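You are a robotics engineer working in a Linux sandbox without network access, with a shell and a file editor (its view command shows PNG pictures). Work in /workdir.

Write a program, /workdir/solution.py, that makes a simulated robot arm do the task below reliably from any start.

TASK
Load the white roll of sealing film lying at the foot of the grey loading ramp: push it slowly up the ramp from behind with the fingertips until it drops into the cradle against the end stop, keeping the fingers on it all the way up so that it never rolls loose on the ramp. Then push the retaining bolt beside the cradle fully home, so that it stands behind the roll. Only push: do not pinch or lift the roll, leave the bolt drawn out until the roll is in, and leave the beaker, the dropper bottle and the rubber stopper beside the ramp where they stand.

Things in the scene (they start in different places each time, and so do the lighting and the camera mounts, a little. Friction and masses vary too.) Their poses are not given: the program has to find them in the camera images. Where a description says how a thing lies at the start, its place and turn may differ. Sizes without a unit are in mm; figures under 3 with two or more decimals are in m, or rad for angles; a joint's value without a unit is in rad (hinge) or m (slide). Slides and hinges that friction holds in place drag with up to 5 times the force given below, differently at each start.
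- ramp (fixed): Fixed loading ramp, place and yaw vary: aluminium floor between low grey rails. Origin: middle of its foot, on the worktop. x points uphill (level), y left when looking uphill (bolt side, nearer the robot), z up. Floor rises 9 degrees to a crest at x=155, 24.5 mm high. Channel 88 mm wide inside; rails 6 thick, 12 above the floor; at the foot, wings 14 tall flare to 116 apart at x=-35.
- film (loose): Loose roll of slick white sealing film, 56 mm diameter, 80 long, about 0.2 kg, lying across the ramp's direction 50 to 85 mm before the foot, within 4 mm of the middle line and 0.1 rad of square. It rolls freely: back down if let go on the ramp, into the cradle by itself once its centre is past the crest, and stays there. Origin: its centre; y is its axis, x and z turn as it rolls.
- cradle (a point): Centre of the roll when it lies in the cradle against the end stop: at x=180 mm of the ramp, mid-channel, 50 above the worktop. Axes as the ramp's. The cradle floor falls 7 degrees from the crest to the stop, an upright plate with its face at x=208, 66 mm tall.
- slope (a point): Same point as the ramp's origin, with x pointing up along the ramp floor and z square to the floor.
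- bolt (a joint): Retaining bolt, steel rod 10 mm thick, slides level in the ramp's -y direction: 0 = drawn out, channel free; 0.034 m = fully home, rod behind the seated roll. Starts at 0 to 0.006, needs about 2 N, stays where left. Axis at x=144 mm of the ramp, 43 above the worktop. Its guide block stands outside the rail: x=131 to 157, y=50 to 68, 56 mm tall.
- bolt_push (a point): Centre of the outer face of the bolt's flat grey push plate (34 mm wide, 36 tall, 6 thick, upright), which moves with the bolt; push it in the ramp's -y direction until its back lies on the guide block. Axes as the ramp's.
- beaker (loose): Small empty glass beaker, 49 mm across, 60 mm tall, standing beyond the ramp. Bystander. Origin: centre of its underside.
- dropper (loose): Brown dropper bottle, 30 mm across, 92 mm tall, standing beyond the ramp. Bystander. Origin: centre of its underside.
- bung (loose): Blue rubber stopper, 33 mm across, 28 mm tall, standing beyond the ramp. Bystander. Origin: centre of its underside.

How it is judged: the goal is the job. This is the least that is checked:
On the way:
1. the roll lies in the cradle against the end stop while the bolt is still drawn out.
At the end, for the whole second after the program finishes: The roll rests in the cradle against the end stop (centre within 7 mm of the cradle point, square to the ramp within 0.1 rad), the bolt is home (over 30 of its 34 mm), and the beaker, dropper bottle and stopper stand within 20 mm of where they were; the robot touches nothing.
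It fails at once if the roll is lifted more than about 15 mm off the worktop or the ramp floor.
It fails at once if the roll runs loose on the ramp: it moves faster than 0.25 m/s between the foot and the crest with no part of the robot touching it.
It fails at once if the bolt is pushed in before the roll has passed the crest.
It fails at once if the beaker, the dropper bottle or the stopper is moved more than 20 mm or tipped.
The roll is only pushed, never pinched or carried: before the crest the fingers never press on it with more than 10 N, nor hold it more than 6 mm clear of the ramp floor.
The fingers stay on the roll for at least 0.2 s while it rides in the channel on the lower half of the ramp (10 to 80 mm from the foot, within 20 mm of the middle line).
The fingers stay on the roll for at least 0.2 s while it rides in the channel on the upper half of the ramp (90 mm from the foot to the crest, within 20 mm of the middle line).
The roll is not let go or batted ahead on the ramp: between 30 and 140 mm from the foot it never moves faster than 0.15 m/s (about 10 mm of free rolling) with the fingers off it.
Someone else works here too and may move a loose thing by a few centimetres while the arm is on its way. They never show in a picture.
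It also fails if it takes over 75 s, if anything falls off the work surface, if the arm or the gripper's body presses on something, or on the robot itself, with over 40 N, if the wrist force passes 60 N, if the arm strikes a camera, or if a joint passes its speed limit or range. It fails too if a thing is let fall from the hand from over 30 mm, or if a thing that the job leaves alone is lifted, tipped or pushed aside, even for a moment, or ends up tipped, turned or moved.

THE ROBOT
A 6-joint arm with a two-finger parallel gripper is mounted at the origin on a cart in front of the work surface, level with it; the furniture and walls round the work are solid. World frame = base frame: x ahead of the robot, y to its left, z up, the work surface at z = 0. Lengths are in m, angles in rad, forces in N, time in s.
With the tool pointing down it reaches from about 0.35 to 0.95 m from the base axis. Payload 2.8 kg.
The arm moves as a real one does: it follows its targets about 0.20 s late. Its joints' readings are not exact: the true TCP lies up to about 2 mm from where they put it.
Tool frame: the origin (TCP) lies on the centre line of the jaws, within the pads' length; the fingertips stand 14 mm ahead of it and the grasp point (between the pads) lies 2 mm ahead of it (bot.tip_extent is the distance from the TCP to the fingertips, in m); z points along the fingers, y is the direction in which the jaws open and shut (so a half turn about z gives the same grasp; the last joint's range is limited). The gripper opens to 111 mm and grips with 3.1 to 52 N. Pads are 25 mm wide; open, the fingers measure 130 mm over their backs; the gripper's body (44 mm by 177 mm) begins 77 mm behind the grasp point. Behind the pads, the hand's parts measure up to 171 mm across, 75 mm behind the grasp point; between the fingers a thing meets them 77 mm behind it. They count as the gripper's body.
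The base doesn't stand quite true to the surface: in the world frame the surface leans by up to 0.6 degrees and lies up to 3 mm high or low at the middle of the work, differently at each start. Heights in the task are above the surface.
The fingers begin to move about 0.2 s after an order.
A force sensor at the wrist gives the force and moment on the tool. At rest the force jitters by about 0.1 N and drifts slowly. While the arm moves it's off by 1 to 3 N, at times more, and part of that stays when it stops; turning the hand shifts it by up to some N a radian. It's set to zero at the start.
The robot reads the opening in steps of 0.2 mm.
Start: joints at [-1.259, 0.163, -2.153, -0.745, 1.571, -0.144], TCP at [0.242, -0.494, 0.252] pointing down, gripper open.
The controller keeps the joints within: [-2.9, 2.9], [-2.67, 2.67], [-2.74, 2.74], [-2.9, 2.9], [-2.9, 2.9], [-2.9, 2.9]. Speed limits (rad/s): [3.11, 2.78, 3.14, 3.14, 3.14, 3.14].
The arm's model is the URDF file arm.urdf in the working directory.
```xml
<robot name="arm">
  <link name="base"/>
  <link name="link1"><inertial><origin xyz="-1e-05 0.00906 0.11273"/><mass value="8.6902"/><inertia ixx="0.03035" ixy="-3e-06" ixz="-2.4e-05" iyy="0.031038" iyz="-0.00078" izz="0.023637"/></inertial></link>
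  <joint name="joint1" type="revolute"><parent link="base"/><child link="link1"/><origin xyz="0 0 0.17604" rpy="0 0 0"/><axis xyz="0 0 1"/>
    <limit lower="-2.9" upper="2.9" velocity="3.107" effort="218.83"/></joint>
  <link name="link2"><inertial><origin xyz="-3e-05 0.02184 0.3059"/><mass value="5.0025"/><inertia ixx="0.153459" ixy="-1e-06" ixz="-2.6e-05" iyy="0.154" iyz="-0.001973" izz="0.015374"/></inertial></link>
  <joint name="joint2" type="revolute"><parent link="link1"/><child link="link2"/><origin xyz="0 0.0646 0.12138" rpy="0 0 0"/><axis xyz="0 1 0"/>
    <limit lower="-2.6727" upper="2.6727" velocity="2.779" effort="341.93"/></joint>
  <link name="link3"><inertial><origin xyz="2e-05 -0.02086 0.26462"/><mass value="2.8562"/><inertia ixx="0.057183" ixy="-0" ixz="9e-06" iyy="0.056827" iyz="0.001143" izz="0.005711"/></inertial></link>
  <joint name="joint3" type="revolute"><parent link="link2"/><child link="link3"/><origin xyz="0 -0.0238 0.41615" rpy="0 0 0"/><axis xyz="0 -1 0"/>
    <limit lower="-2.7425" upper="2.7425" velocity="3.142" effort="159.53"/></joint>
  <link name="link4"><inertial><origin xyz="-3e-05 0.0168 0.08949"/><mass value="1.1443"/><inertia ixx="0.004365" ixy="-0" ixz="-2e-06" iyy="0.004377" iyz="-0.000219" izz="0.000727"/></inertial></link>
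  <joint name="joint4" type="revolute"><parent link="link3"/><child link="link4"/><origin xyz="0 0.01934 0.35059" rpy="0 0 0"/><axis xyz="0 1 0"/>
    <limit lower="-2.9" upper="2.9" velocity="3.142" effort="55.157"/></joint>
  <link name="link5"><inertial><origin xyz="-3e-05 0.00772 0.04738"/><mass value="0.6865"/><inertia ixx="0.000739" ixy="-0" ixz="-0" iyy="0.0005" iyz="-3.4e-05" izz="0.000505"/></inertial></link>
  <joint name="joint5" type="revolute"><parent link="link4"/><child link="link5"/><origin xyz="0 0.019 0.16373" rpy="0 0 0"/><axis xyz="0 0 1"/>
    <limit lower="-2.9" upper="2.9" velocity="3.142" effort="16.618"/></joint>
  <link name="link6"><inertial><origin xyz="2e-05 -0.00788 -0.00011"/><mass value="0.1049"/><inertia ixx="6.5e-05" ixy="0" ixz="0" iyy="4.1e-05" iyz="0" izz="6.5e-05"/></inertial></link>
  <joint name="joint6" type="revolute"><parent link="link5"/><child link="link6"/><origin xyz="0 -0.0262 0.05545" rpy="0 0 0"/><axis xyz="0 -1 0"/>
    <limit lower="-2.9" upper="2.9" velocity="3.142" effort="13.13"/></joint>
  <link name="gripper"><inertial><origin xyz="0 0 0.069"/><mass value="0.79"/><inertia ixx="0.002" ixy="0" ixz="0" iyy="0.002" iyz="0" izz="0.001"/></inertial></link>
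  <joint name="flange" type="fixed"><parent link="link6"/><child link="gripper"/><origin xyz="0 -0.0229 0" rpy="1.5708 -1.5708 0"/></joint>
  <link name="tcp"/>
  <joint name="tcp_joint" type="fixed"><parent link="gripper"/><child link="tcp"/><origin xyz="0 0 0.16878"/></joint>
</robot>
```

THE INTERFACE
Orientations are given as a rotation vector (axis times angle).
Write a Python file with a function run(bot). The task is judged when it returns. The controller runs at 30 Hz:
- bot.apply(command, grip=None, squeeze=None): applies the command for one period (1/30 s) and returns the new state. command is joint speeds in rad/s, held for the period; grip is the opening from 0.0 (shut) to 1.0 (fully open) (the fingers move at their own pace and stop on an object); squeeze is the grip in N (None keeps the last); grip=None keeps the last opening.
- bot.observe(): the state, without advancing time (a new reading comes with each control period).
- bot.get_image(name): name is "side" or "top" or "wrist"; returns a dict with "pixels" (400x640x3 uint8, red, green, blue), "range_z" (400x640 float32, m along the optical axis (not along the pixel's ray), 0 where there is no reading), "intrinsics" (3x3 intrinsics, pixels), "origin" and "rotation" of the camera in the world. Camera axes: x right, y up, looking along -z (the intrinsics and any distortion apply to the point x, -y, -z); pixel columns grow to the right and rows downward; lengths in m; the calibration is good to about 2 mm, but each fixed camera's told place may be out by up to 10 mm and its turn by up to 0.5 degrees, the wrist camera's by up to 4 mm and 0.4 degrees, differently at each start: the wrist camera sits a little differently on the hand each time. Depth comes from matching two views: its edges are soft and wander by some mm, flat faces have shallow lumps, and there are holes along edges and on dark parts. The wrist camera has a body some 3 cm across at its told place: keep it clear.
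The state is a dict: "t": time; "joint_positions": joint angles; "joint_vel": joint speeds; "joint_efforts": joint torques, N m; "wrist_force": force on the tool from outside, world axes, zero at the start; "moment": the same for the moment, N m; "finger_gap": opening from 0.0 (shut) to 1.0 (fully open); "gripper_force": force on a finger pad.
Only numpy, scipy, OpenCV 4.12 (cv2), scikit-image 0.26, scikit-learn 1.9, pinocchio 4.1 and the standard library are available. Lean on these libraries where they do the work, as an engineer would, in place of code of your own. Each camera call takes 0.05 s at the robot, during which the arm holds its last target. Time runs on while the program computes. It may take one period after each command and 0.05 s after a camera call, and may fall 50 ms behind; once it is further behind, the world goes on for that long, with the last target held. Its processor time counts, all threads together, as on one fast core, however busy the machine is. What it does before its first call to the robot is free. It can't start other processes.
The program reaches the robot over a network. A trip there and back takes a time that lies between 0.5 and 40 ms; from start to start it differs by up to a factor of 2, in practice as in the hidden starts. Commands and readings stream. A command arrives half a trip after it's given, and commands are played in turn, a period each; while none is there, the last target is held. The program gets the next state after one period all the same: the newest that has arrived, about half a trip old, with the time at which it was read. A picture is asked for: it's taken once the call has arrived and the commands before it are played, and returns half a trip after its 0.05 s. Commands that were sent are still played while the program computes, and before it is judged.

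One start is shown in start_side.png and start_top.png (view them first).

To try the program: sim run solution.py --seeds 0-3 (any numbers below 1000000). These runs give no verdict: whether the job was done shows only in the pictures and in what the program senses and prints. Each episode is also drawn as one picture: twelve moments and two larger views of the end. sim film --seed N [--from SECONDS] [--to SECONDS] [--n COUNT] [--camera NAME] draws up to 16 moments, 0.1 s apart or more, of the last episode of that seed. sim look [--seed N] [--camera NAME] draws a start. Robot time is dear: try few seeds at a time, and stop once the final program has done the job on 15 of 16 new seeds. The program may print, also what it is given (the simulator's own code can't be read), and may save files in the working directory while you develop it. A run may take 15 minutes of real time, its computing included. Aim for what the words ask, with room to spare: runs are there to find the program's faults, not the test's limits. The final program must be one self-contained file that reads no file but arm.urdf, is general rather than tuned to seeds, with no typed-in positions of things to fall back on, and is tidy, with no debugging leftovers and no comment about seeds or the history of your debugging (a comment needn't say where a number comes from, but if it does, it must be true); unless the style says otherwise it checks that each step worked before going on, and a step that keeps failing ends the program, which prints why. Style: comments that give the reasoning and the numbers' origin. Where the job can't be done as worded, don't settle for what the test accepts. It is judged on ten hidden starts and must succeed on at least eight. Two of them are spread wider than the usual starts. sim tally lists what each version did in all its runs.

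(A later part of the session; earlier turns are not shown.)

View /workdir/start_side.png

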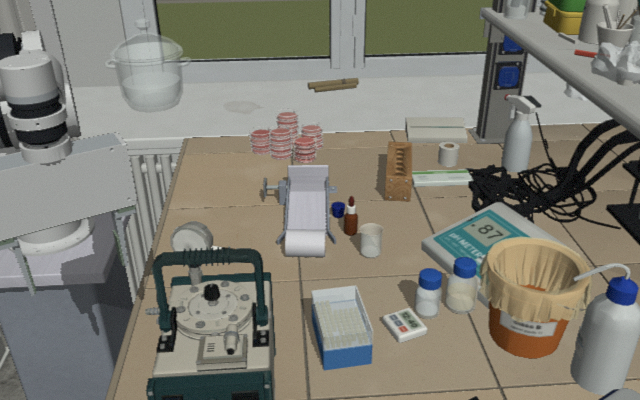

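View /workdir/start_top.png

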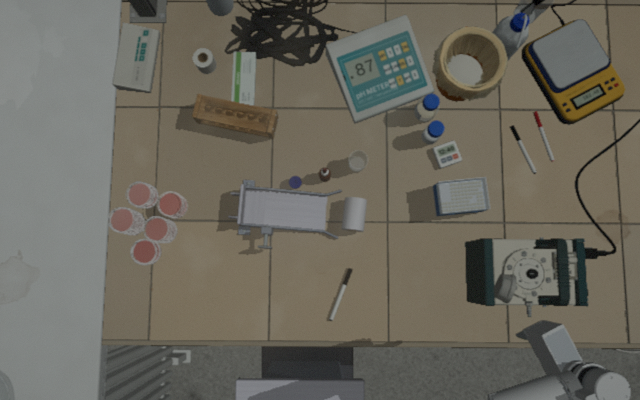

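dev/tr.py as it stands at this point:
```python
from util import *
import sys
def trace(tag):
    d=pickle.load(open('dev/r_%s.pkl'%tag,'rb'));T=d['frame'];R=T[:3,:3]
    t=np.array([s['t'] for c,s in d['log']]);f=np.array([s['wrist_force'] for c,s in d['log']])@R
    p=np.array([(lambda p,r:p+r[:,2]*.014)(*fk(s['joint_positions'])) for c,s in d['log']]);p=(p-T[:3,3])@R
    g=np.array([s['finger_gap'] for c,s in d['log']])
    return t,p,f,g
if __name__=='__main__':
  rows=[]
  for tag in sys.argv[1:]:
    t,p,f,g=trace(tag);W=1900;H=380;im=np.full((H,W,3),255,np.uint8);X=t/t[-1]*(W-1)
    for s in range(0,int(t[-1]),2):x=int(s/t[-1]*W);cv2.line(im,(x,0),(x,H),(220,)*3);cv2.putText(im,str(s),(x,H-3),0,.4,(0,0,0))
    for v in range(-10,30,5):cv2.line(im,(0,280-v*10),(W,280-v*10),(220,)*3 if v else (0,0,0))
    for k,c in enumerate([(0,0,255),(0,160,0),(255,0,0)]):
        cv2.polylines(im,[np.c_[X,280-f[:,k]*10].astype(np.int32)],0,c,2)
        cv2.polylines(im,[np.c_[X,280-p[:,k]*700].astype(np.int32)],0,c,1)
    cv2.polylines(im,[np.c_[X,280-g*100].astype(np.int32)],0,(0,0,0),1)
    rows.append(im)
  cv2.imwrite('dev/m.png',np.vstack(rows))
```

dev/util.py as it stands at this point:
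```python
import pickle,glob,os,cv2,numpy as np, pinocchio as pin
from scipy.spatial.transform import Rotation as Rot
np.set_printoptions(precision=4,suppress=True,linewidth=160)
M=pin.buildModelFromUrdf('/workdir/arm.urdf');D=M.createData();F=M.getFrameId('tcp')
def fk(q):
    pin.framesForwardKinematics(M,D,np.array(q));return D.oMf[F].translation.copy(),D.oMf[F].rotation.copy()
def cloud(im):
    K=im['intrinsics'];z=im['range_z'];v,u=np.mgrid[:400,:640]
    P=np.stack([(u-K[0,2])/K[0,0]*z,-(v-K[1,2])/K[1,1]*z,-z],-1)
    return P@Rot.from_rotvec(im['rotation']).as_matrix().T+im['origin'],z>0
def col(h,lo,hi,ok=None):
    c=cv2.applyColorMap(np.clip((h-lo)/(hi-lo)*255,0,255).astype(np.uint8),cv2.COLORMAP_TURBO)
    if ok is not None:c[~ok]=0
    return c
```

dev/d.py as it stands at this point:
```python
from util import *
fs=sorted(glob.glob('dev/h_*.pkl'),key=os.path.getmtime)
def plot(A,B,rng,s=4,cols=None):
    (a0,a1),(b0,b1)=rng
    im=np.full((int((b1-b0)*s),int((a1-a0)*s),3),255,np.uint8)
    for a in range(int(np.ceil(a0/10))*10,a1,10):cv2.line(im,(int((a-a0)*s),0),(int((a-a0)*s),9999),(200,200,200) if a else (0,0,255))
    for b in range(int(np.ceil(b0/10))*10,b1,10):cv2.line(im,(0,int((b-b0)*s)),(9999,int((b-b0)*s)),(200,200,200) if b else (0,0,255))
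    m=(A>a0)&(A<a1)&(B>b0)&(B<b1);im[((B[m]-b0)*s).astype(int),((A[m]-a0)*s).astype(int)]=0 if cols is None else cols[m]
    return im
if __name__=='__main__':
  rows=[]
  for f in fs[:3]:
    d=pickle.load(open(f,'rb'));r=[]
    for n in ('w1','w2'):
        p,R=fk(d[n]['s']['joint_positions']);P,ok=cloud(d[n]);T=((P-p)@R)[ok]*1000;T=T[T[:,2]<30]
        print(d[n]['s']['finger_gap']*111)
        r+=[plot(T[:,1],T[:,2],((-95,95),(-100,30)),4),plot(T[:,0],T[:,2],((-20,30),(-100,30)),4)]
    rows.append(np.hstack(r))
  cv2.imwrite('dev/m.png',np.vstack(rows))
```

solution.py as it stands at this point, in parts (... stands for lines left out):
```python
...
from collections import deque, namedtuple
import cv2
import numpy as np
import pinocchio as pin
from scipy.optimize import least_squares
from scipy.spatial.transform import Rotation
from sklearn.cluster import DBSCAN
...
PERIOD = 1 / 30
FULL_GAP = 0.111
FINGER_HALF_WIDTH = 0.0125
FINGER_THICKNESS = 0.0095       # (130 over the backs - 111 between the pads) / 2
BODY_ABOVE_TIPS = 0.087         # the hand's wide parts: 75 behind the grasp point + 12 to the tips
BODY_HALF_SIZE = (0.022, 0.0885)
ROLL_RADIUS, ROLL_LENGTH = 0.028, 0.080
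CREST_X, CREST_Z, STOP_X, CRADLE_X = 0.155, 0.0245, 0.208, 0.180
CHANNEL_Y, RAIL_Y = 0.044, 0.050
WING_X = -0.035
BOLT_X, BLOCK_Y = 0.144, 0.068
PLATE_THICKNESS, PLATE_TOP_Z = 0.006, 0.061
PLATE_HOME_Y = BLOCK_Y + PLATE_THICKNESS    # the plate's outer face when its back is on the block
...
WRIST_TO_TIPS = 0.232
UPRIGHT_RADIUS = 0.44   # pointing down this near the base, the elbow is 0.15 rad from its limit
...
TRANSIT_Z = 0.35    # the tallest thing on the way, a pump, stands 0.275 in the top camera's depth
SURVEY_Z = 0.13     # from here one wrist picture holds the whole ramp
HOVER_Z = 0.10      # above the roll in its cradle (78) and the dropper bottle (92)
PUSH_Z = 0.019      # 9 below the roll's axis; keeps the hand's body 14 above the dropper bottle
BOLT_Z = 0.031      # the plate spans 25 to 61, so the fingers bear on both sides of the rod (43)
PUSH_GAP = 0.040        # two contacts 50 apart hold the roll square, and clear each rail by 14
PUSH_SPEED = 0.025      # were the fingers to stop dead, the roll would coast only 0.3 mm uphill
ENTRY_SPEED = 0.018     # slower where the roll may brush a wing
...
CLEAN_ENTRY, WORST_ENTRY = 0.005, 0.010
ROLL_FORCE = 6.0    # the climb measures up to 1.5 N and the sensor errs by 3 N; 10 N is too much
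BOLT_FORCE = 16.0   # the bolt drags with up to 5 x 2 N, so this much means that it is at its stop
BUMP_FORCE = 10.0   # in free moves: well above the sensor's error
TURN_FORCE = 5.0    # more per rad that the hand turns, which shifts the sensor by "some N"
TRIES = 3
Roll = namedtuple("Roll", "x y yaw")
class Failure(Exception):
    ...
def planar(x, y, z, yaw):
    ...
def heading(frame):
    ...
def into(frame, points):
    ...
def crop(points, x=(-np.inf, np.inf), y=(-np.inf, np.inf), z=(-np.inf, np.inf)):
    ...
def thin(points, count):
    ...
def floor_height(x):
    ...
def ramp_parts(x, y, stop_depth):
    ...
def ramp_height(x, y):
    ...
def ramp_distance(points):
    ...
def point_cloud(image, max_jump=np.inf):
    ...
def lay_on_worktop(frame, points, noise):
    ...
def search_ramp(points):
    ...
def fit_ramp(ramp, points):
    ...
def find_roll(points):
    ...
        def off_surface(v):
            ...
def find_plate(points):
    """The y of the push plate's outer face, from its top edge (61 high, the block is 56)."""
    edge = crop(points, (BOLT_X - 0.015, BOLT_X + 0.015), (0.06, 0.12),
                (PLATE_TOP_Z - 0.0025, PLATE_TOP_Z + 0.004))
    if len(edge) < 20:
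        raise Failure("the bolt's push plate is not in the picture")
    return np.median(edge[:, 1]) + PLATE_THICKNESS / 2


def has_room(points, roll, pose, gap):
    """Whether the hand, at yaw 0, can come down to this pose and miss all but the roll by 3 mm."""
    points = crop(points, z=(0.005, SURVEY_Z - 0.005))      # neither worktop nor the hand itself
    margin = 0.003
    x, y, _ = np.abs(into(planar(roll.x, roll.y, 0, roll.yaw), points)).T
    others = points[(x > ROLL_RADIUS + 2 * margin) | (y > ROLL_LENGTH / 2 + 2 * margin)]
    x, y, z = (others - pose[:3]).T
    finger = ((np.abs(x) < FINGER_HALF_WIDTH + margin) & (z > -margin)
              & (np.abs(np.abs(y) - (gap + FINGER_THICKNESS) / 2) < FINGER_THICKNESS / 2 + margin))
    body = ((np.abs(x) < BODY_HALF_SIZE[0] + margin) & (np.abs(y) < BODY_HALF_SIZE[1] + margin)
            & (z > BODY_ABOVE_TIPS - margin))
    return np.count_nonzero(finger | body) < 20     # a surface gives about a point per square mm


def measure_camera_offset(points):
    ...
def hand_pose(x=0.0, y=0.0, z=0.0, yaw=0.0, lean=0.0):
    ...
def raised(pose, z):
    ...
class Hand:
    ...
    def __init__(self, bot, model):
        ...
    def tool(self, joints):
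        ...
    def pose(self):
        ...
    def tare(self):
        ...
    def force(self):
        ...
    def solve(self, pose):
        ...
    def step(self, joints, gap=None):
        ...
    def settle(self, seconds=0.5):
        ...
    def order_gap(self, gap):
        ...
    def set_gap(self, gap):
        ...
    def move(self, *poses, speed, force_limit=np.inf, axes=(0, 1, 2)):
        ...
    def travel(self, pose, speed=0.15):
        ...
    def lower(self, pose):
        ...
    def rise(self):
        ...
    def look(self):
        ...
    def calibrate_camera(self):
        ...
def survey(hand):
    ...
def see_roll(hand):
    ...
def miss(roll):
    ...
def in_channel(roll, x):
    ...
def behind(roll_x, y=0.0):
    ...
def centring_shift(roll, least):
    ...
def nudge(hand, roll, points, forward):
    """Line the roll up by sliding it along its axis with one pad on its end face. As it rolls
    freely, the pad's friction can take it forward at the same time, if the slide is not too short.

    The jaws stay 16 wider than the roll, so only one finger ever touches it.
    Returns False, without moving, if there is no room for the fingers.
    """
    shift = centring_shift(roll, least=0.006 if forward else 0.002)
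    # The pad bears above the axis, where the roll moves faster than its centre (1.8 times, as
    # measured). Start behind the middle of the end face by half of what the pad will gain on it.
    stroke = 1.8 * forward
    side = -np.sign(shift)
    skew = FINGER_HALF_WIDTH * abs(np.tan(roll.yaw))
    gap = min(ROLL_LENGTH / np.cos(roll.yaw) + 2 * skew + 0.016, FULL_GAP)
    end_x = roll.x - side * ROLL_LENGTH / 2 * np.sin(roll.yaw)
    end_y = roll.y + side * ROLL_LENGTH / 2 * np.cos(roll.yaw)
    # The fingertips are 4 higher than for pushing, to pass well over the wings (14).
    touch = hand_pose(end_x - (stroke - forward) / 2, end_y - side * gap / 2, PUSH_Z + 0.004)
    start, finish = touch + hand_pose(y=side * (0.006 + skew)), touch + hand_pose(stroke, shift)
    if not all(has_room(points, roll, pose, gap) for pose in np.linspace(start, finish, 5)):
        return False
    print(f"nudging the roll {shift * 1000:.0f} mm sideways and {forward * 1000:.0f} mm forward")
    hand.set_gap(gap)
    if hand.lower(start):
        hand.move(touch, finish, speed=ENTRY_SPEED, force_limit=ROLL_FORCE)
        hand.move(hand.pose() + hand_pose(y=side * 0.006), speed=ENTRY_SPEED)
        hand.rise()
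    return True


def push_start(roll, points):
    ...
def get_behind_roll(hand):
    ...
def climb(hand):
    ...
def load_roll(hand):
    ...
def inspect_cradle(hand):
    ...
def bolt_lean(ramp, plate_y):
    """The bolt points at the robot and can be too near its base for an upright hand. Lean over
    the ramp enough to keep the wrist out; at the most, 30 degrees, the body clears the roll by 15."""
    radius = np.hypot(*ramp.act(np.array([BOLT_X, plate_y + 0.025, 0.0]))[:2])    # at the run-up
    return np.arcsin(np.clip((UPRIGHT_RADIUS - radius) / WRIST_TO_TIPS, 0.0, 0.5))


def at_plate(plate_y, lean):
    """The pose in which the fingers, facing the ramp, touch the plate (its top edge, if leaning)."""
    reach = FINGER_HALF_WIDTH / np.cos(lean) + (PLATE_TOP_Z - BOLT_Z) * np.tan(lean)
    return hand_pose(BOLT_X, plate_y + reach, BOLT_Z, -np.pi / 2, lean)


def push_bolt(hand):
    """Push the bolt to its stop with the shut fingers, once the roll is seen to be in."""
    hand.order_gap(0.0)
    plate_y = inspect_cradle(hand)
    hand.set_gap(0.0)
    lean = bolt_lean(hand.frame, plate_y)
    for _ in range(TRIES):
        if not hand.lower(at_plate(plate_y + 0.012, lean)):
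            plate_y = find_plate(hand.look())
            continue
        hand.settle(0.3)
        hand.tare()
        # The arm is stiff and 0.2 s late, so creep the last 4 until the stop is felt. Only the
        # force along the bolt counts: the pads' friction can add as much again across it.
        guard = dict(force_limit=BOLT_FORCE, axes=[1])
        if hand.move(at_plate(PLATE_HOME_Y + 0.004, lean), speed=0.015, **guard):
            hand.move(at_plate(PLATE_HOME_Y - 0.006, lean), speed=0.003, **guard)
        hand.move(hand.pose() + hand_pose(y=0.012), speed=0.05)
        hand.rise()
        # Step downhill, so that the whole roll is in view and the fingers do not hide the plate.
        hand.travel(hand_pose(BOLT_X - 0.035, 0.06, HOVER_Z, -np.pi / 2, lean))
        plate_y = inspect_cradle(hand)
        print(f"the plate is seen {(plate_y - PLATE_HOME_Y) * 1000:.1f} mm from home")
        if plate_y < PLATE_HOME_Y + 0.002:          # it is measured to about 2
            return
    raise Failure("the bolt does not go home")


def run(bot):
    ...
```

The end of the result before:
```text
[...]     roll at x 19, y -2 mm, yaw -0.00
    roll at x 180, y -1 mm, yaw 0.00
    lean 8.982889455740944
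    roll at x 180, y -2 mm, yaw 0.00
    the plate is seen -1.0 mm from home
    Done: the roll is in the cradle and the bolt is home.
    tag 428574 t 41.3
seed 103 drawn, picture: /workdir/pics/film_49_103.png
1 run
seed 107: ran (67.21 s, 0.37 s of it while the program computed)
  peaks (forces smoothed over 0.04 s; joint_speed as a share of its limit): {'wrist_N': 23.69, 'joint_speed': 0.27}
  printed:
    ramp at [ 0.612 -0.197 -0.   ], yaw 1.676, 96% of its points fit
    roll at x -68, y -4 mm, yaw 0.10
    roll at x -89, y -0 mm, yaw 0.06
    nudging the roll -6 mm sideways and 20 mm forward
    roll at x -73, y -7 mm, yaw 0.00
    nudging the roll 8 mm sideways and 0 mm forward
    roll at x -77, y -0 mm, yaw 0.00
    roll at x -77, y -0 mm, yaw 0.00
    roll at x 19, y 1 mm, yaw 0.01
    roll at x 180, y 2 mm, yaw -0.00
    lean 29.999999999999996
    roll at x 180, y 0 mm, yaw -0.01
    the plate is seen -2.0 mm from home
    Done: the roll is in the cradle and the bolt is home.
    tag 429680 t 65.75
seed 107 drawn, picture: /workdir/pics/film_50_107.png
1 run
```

```bash
cd /workdir; python3 dev/tr.py 428574 429680; cat > dev/l.py <<'E'
from util import *
import sys;sys.path.insert(0,'/workdir')
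import solution as S
from d import plot
o=[]
for tag in ('428574','429680'):
    d=pickle.load(open('dev/r_%s.pkl'%tag,'rb'));T=pin.SE3(d['frame'])
    q=np.array([s['joint_positions'] for c,s in d['log']]);print(q.min(0),q.max(0))
    n,i,im=d['ims'][-2];R=fk(d['log'][i-1][1]['joint_positions'])[1]
    p=S.into(T,S.point_cloud(im,.012)-R@d['off']);print(len(S.crop(p,(.129,.159),(.06,.12),(.0585,.065))));p=S.crop(p,(.129,.159))*1000
    o.append(np.hstack([im['pixels'][...,::-1],plot(p[:,1],-p[:,2],((0,120),(-80,0)),5)]))
cv2.imwrite('dev/w.png',np.vstack(o))
E
python3 dev/l.py
```

View /workdir/dev/m.png

View /workdir/dev/w.png

View /workdir/pics/film_50_107.png

```text
[-1.2594 -0.1372 -2.62   -1.5522  1.4866 -2.3799] [-0.2927  0.8303 -1.9319 -0.3734  1.5762 -0.1444]
225
[-1.2594 -0.0704 -2.2126 -1.2606  1.325  -2.2907] [-0.1956  0.878  -1.7508 -0.2778  1.5708 -0.1444]
142
```

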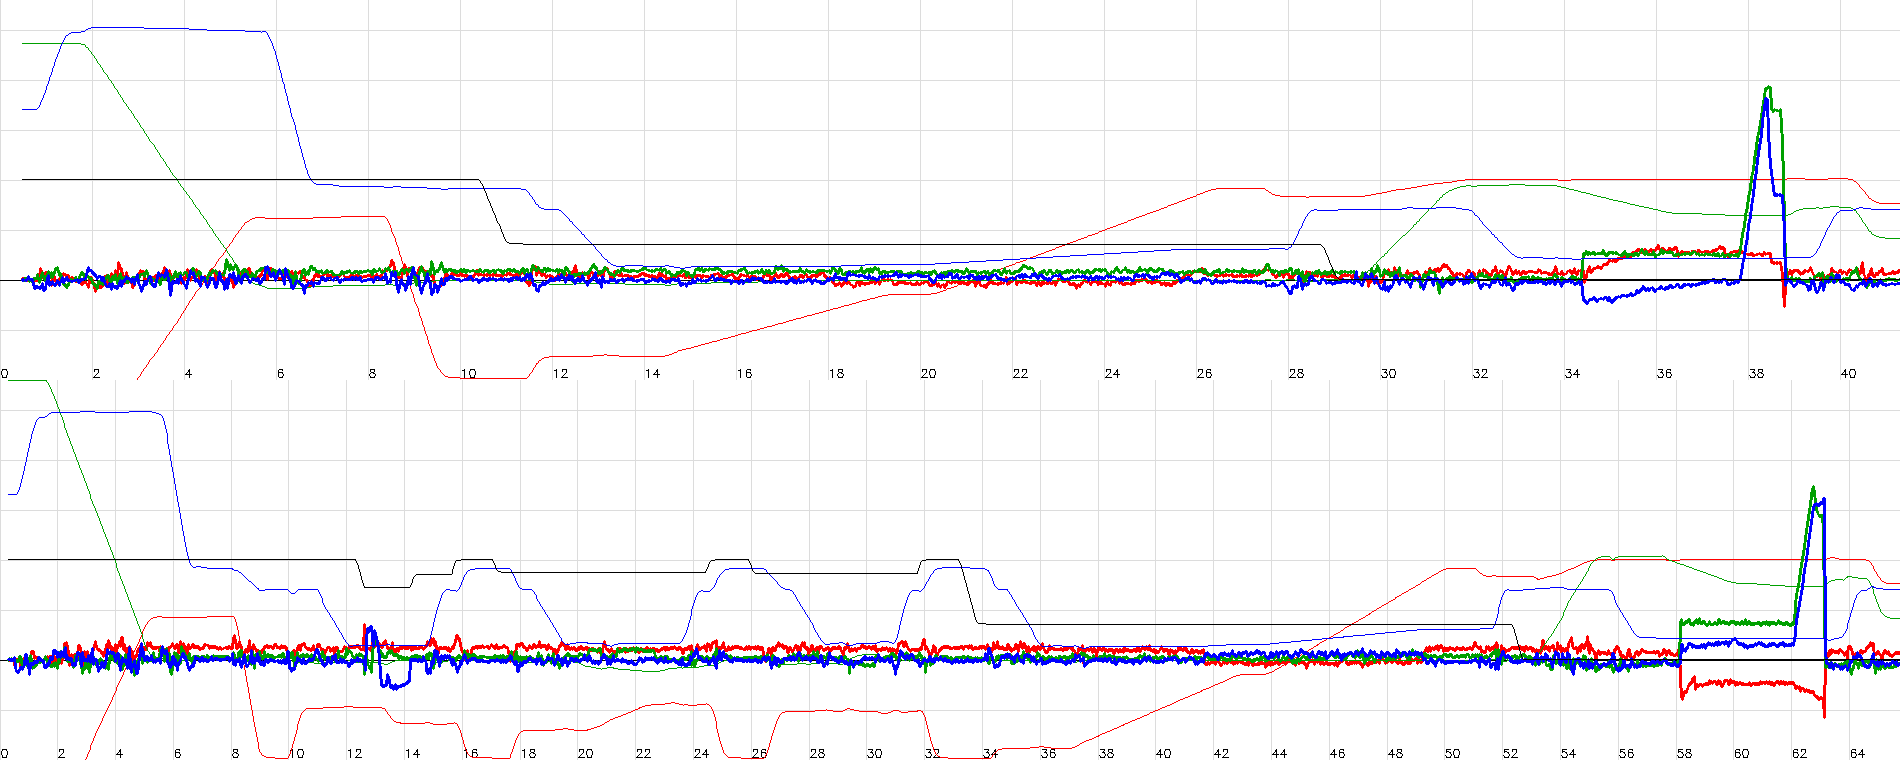

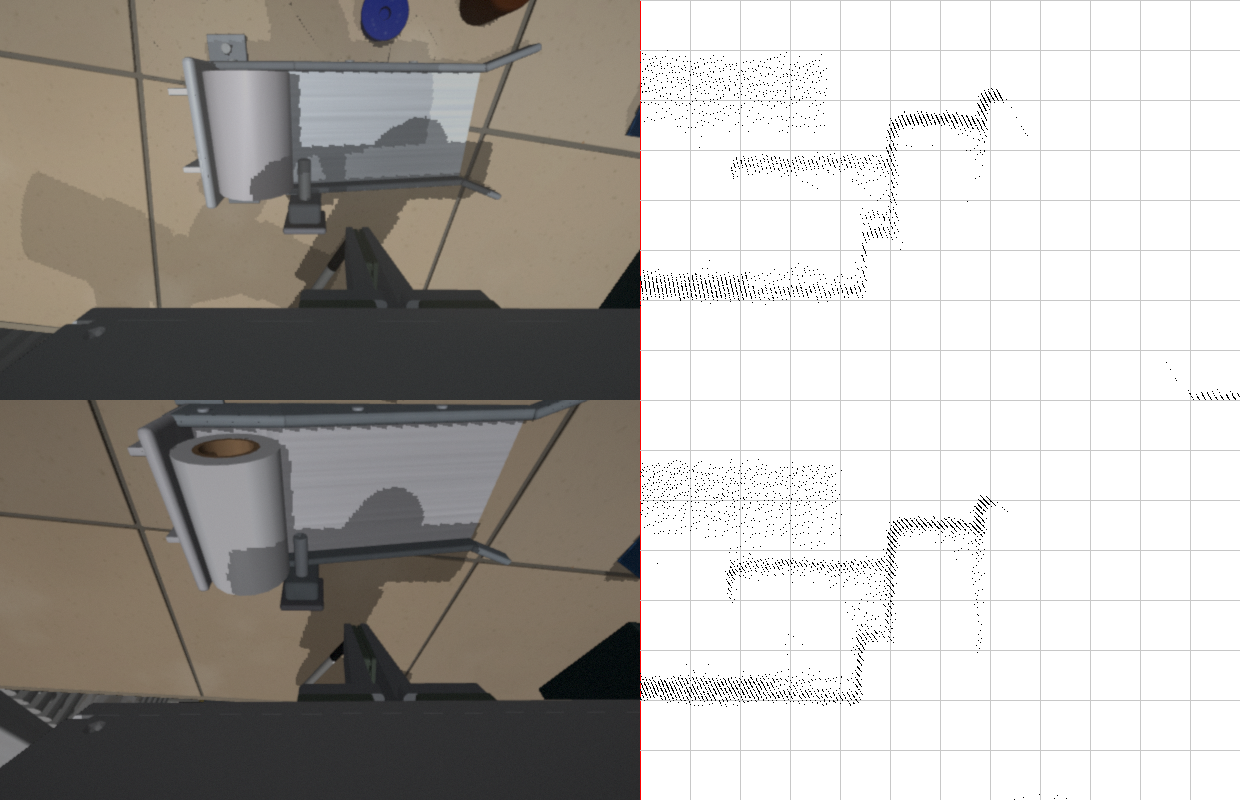

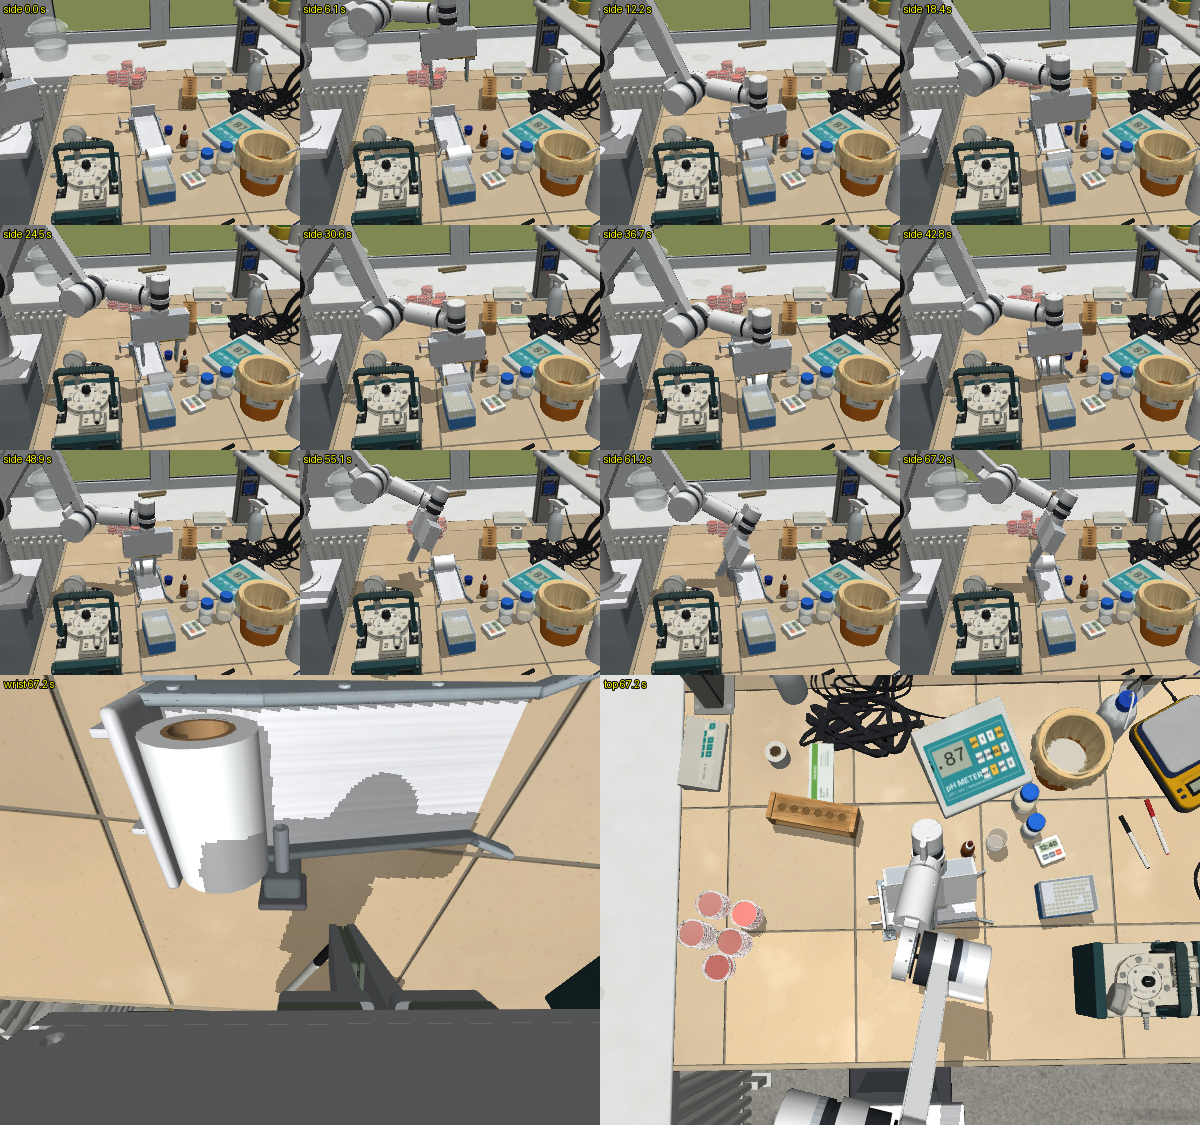

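```bash
cd /workdir; python3 - <<'E'
s=open('solution.py').read()
def rep(a,b):
    global s
    assert s.count(a)==1,a
    s=s.replace(a,b)
rep('''    """The bolt points at the robot and can be too near its base for an upright hand. Lean over
    the ramp enough to keep the wrist out; at the most, 30 degrees, the body clears the roll by 15."""
''','''    """The bolt points at the robot and can be too near its base for an upright hand, so lean over
    the ramp enough to keep the wrist out. At 30 degrees, the most, the body clears the roll by 15.
    """
''')
rep('''"""The pose in which the fingers, facing the ramp, touch the plate (its top edge, if leaning)."""''',
    '''"""The pose in which the fingers, facing the ramp, touch the plate (leaning: its top edge)."""''')
a=s.index('    edge = crop(points, (BOLT_X');b=s.index('def has_room')
s=s[:a]+'''    tall = crop(points, (BOLT_X - 0.015, BOLT_X + 0.015), (0.06, 0.12), (0.052, 0.068))
    if len(tall) < 50:
        raise Failure("the bolt's push plate is not in the picture")
    edge = tall[tall[:, 2] > np.percentile(tall[:, 2], 97) - 0.002]
    return np.median(edge[:, 1]) + PLATE_THICKNESS / 2


'''+s[b:]
rep('''(1.8 times, as
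    # measured).''','''(about twice, as
    # measured).''')
rep("stroke = 1.8 * forward","stroke = 2 * forward")
open('solution.py','w').write(s)
E
awk 'length>100' solution.py
cat > dev/sw.py <<'E'
from util import *
import sys,itertools;sys.path.insert(0,'/workdir')
import solution as S
for tag in ('428574','429680','453167','459026','458738','419896'):
    d=pickle.load(open('dev/r_%s.pkl'%tag,'rb'));T=pin.SE3(d['frame']);o=[]
    ims=[x for x in d['ims'] if x[0]=='wrist']
    for n,i,im in [ims[1]]+ims[-2:]:
        R=fk(d['log'][i-1][1]['joint_positions'])[1];o.append(S.find_plate(S.into(T,S.point_cloud(im,.012)-R@d['off'])))
    print(tag,np.array(o))
# clutter cloud (fixed things behind and beside the work)
d=pickle.load(open('dev/r_428574.pkl','rb'));C=S.crop(S.point_cloud(d['ims'][0][2]),(.31,1.1),(-.62,.6),(.097,.3))
from scipy.spatial import cKDTree
tree=cKDTree(C)
class B:
    tip_extent=.014
    def __init__(s):s.q=np.array([-1.259,.163,-2.153,-.745,1.571,-.144]);s.Q=[];s.v=0
    def observe(s):return dict(joint_positions=s.q,wrist_force=np.zeros(3))
    def apply(s,c,grip=None):s.q=s.q+c/30;s.Q.append(s.q);s.v=max(s.v,abs(c).max());return s.observe()
g=np.array(list(itertools.product((-.022,.022),np.linspace(-.0885,.0885,9),(-.073,-.04))))
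for x,y,yaw in itertools.product((.48,.53,.70),(-.22,-.12,.06),(1.27,1.57,1.87)):
    b=B();h=S.Hand(b,M);r=S.planar(x,y,0,yaw);P=S.hand_pose
    try:
        h.travel(S.raised(h.pose(),.35),.2);h.travel(P(*r.act(np.array([.07,0,0]))[:2],.35,yaw),.3);h.frame=r
        h.travel(P(.07,0,.13));h.travel(P(-.14,0,.13));h.lower(S.behind(-.09));h.move(S.behind(0),S.behind(.172),speed=.1);h.rise()
        l=S.bolt_lean(r,.108);h.lower(S.at_plate(.12,l));h.move(S.at_plate(.068,l),speed=.1);h.rise();h.travel(P(.109,.06,.1,-np.pi/2,l));m='ok'
    except S.Failure as e:m=str(e)
    Q=np.array(b.Q);db=dw=9
    for q in Q[40::3]:
        p,R=fk(q);db=min(db,tree.query(g@R.T+p)[0].min());dw=min(dw,tree.query(np.linspace(D.oMi[4].translation,D.oMi[6].translation,6))[0].min())
    print(x,y,yaw,m,'q3 %.2f q6 %.2f v %.2f body gap %.3f wrist axis gap %.3f'%(Q[:,2].min(),Q[:,5].min(),b.v,db,dw))
E
OMP_NUM_THREADS=1 python3 dev/sw.py
```

```text
428574 [0.106  0.1062 0.0734]
429680 [0.1048 0.105  0.072 ]
453167 [0.1067 0.107  0.0728]
459026 [0.1022 0.0862 0.0733]
458738 [0.1039 0.1035 0.0736]
419896 [0.1015 0.1021 0.0749]
0.48 -0.22 1.27 ok q3 -2.61 q6 -2.09 v 0.84 body gap 0.012 wrist axis gap 0.073
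0.48 -0.22 1.57 ok q3 -2.60 q6 -2.35 v 0.83 body gap 0.022 wrist axis gap 0.079
0.48 -0.22 1.87 the arm cannot reach [ 0.373 -0.107  0.114] q3 -2.71 q6 -2.59 v 0.80 body gap 0.003 wrist axis gap 0.089
0.48 -0.12 1.27 ok q3 -2.62 q6 -1.95 v 0.86 body gap 0.105 wrist axis gap 0.166
0.48 -0.12 1.57 ok q3 -2.59 q6 -2.21 v 0.86 body gap 0.108 wrist axis gap 0.161
0.48 -0.12 1.87 ok q3 -2.71 q6 -2.46 v 0.84 body gap 0.101 wrist axis gap 0.170
0.48 0.06 1.27 ok q3 -2.59 q6 -1.62 v 0.90 body gap 0.108 wrist axis gap 0.264
0.48 0.06 1.57 ok q3 -2.62 q6 -1.90 v 0.87 body gap 0.108 wrist axis gap 0.265
0.48 0.06 1.87 ok q3 -2.59 q6 -2.16 v 0.87 body gap 0.109 wrist axis gap 0.265
0.53 -0.22 1.27 ok q3 -2.58 q6 -2.03 v 0.82 body gap 0.027 wrist axis gap 0.085
0.53 -0.22 1.57 ok q3 -2.61 q6 -2.29 v 0.80 body gap 0.022 wrist axis gap 0.090
0.53 -0.22 1.87 ok q3 -2.64 q6 -2.54 v 0.77 body gap 0.004 wrist axis gap 0.113
0.53 -0.12 1.27 ok q3 -2.57 q6 -1.89 v 0.85 body gap 0.108 wrist axis gap 0.167
0.53 -0.12 1.57 ok q3 -2.61 q6 -2.16 v 0.83 body gap 0.108 wrist axis gap 0.167
0.53 -0.12 1.87 ok q3 -2.61 q6 -2.42 v 0.81 body gap 0.100 wrist axis gap 0.185
0.53 0.06 1.27 ok q3 -2.44 q6 -1.58 v 0.89 body gap 0.108 wrist axis gap 0.263
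0.53 0.06 1.57 ok q3 -2.58 q6 -1.87 v 0.86 body gap 0.108 wrist axis gap 0.264
0.53 0.06 1.87 ok q3 -2.61 q6 -2.14 v 0.84 body gap 0.109 wrist axis gap 0.264
0.7 -0.22 1.27 ok q3 -2.15 q6 -1.87 v 0.82 body gap 0.090 wrist axis gap 0.153
0.7 -0.22 1.57 ok q3 -2.21 q6 -2.15 v 0.79 body gap 0.048 wrist axis gap 0.164
0.7 -0.22 1.87 ok q3 -2.30 q6 -2.41 v 0.75 body gap 0.020 wrist axis gap 0.132
0.7 -0.12 1.27 ok q3 -2.15 q6 -1.75 v 0.84 body gap 0.108 wrist axis gap 0.221
0.7 -0.12 1.57 ok q3 -2.23 q6 -2.03 v 0.80 body gap 0.093 wrist axis gap 0.197
0.7 -0.12 1.87 ok q3 -2.34 q6 -2.30 v 0.77 body gap 0.093 wrist axis gap 0.174
0.7 0.06 1.27 ok q3 -2.15 q6 -1.50 v 0.86 body gap 0.108 wrist axis gap 0.261
0.7 0.06 1.57 ok q3 -2.15 q6 -1.80 v 0.84 body gap 0.108 wrist axis gap 0.261
0.7 0.06 1.87 ok q3 -2.27 q6 -2.08 v 0.80 body gap 0.108 wrist axis gap 0.261
```

```bash
cd /workdir; python3 - <<'E'
s=open('solution.py').read()
a='''    lean = bolt_lean(hand.frame, plate_y)
'''
assert s.count(a)==1
s=s.replace(a,a+'''    # Turn and lean here, over the ramp, before going any nearer to the base.
    hand.travel(hand_pose(*hand.pose()[:3], -np.pi / 2, lean))
''')
open('solution.py','w').write(s)
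t=open('dev/sw.py').read().replace("l=S.bolt_lean(r,.108);","l=S.bolt_lean(r,.108);h.travel(P(.119,0,.1,-np.pi/2,l));")
open('dev/sw.py','w').write(t)
E
OMP_NUM_THREADS=1 python3 dev/sw.py | grep -E '^0.48|cannot'; md5sum solution.py; sim run solution.py --seeds 200-207 | tee dev/f2.txt
```

```text
0.48 -0.22 1.27 ok q3 -2.61 q6 -2.09 v 0.92 body gap 0.012 wrist axis gap 0.073
0.48 -0.22 1.57 ok q3 -2.60 q6 -2.35 v 0.96 body gap 0.022 wrist axis gap 0.079
0.48 -0.22 1.87 ok q3 -2.65 q6 -2.59 v 1.00 body gap 0.003 wrist axis gap 0.089
0.48 -0.12 1.27 ok q3 -2.62 q6 -1.95 v 0.92 body gap 0.105 wrist axis gap 0.166
0.48 -0.12 1.57 ok q3 -2.59 q6 -2.21 v 0.97 body gap 0.108 wrist axis gap 0.161
0.48 -0.12 1.87 ok q3 -2.63 q6 -2.46 v 1.00 body gap 0.101 wrist axis gap 0.170
0.48 0.06 1.27 ok q3 -2.59 q6 -1.62 v 0.89 body gap 0.108 wrist axis gap 0.264
0.48 0.06 1.57 ok q3 -2.62 q6 -1.90 v 0.92 body gap 0.108 wrist axis gap 0.265
0.48 0.06 1.87 ok q3 -2.59 q6 -2.16 v 0.96 body gap 0.109 wrist axis gap 0.265
2fc60165e68000491d3649e25e36b52e  solution.py
seed 200: ran (44.7 s, 0.72 s of it while the program computed)
  peaks (forces smoothed over 0.04 s; joint_speed as a share of its limit): {'wrist_N': 25.36, 'joint_speed': 0.29}
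  printed:
    ramp at [ 0.589 -0.186  0.   ], yaw 1.479, 95% of its points fit
    roll at x -65, y -0 mm, yaw -0.03
    roll at x -65, y -0 mm, yaw -0.03
    roll at x 20, y -1 mm, yaw 0.00
    roll at x 180, y 1 mm, yaw -0.00
    roll at x 180, y -0 mm, yaw 0.00
    the plate is seen -1.2 mm from home
    Done: the roll is in the cradle and the bolt is home.
seed 201: ran (43.36 s, 0.62 s of it while the program computed)
  peaks (forces smoothed over 0.04 s; joint_speed as a share of its limit): {'wrist_N': 27.45, 'joint_speed': 0.29}
  printed:
    ramp at [ 0.612 -0.144 -0.004], yaw 1.614, 96% of its points fit
    roll at x -61, y -3 mm, yaw 0.01
    roll at x -61, y -1 mm, yaw 0.01
    roll at x 20, y -0 mm, yaw -0.01
    roll at x 180, y 1 mm, yaw -0.00
    roll at x 179, y 0 mm, yaw 0.00
    the plate is seen -0.2 mm from home
    Done: the roll is in the cradle and the bolt is home.
seed 202: ran (44.51 s, 0.2 s of it while the program computed)
  peaks (forces smoothed over 0.04 s; joint_speed as a share of its limit): {'wrist_N': 23.06, 'joint_speed': 0.29}
  printed:
    ramp at [ 0.555 -0.006 -0.002], yaw 1.651, 96% of its points fit
    roll at x -75, y -2 mm, yaw 0.07
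    roll at x -75, y -2 mm, yaw 0.07
    roll at x 19, y 3 mm, yaw 0.00
    roll at x 180, y 4 mm, yaw -0.00
    roll at x 180, y 4 mm, yaw 0.00
    the plate is seen -0.7 mm from home
    Done: the roll is in the cradle and the bolt is home.
seed 203: ran (44.2 s, 0.49 s of it while the program computed)
  peaks (forces smoothed over 0.04 s; joint_speed as a share of its limit): {'wrist_N': 28.13, 'joint_speed': 0.29}
  printed:
    ramp at [ 0.658 -0.176 -0.001], yaw 1.492, 96% of its points fit
    roll at x -74, y 1 mm, yaw -0.02
    roll at x -74, y 1 mm, yaw -0.01
    roll at x 20, y 1 mm, yaw 0.00
    roll at x 180, y 3 mm, yaw 0.00
    roll at x 180, y 2 mm, yaw 0.00
    the plate is seen -1.2 mm from home
    Done: the roll is in the cradle and the bolt is home.
seed 204: ran (52.87 s, 0.91 s of it while the program computed)
  peaks (forces smoothed over 0.04 s; joint_speed as a share of its limit): {'wrist_N': 27.46, 'joint_speed': 0.29}
  printed:
    ramp at [ 0.643 -0.09   0.001], yaw 1.492, 96% of its points fit
    roll at x -85, y -4 mm, yaw -0.05
    nudging the roll 5 mm sideways and 0 mm forward
    roll at x -89, y 0 mm, yaw 0.00
    roll at x -89, y 0 mm, yaw 0.00
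    roll at x 19, y 1 mm, yaw 0.00
    roll at x 180, y 3 mm, yaw 0.00
    roll at x 181, y 2 mm, yaw 0.00
    the plate is seen -0.6 mm from home
    Done: the roll is in the cradle and the bolt is home.
seed 205: ran (52.3 s, 0.78 s of it while the program computed)
  peaks (forces smoothed over 0.04 s; joint_speed as a share of its limit): {'wrist_N': 23.04, 'joint_speed': 0.29}
  printed:
    ramp at [ 0.558 -0.074  0.001], yaw 1.476, 95% of its points fit
    roll at x -71, y -5 mm, yaw -0.09
    nudging the roll 7 mm sideways and 0 mm forward
    roll at x -74, y 1 mm, yaw -0.04
    roll at x -74, y 2 mm, yaw -0.04
    roll at x 20, y 1 mm, yaw -0.00
    roll at x 180, y 2 mm, yaw -0.00
    roll at x 180, y 1 mm, yaw -0.00
    the plate is seen -0.5 mm from home
    Done: the roll is in the cradle and the bolt is home.
seed 206: ran (43.7 s, 0.56 s of it while the program computed)
  peaks (forces smoothed over 0.04 s; joint_speed as a share of its limit): {'wrist_N': 24.43, 'joint_speed': 0.29}
  printed:
    ramp at [ 0.552 -0.134 -0.004], yaw 1.528, 96% of its points fit
    roll at x -54, y -4 mm, yaw 0.08
    roll at x -54, y -4 mm, yaw 0.07
    roll at x 20, y 0 mm, yaw 0.01
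    roll at x 180, y 2 mm, yaw -0.00
    roll at x 180, y 1 mm, yaw -0.00
    the plate is seen -0.8 mm from home
    Done: the roll is in the cradle and the bolt is home.
seed 207: ran (50.93 s, 0.61 s of it while the program computed)
  peaks (forces smoothed over 0.04 s; joint_speed as a share of its limit): {'wrist_N': 23.73, 'joint_speed': 0.29}
  printed:
    ramp at [ 0.57  -0.096  0.003], yaw 1.609, 95% of its points fit
    roll at x -57, y -3 mm, yaw -0.04
    nudging the roll 4 mm sideways and 0 mm forward
    roll at x -60, y -0 mm, yaw -0.03
    roll at x -60, y 0 mm, yaw -0.03
    roll at x 20, y 0 mm, yaw -0.00
    roll at x 180, y 2 mm, yaw -0.00
    roll at x 180, y 1 mm, yaw -0.00
    the plate is seen -1.0 mm from home
    Done: the roll is in the cradle and the bolt is home.
seed 200 drawn, picture: /workdir/pics/film_58_200.png
seed 201 drawn, picture: /workdir/pics/film_58_201.png
seed 202 drawn, picture: /workdir/pics/film_58_202.png
seed 203 drawn, picture: /workdir/pics/film_58_203.png
seed 204 drawn, picture: /workdir/pics/film_58_204.png
seed 205 drawn, picture: /workdir/pics/film_58_205.png
seed 206 drawn, picture: /workdir/pics/film_58_206.png
seed 207 drawn, picture: /workdir/pics/film_58_207.png
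8 run
```

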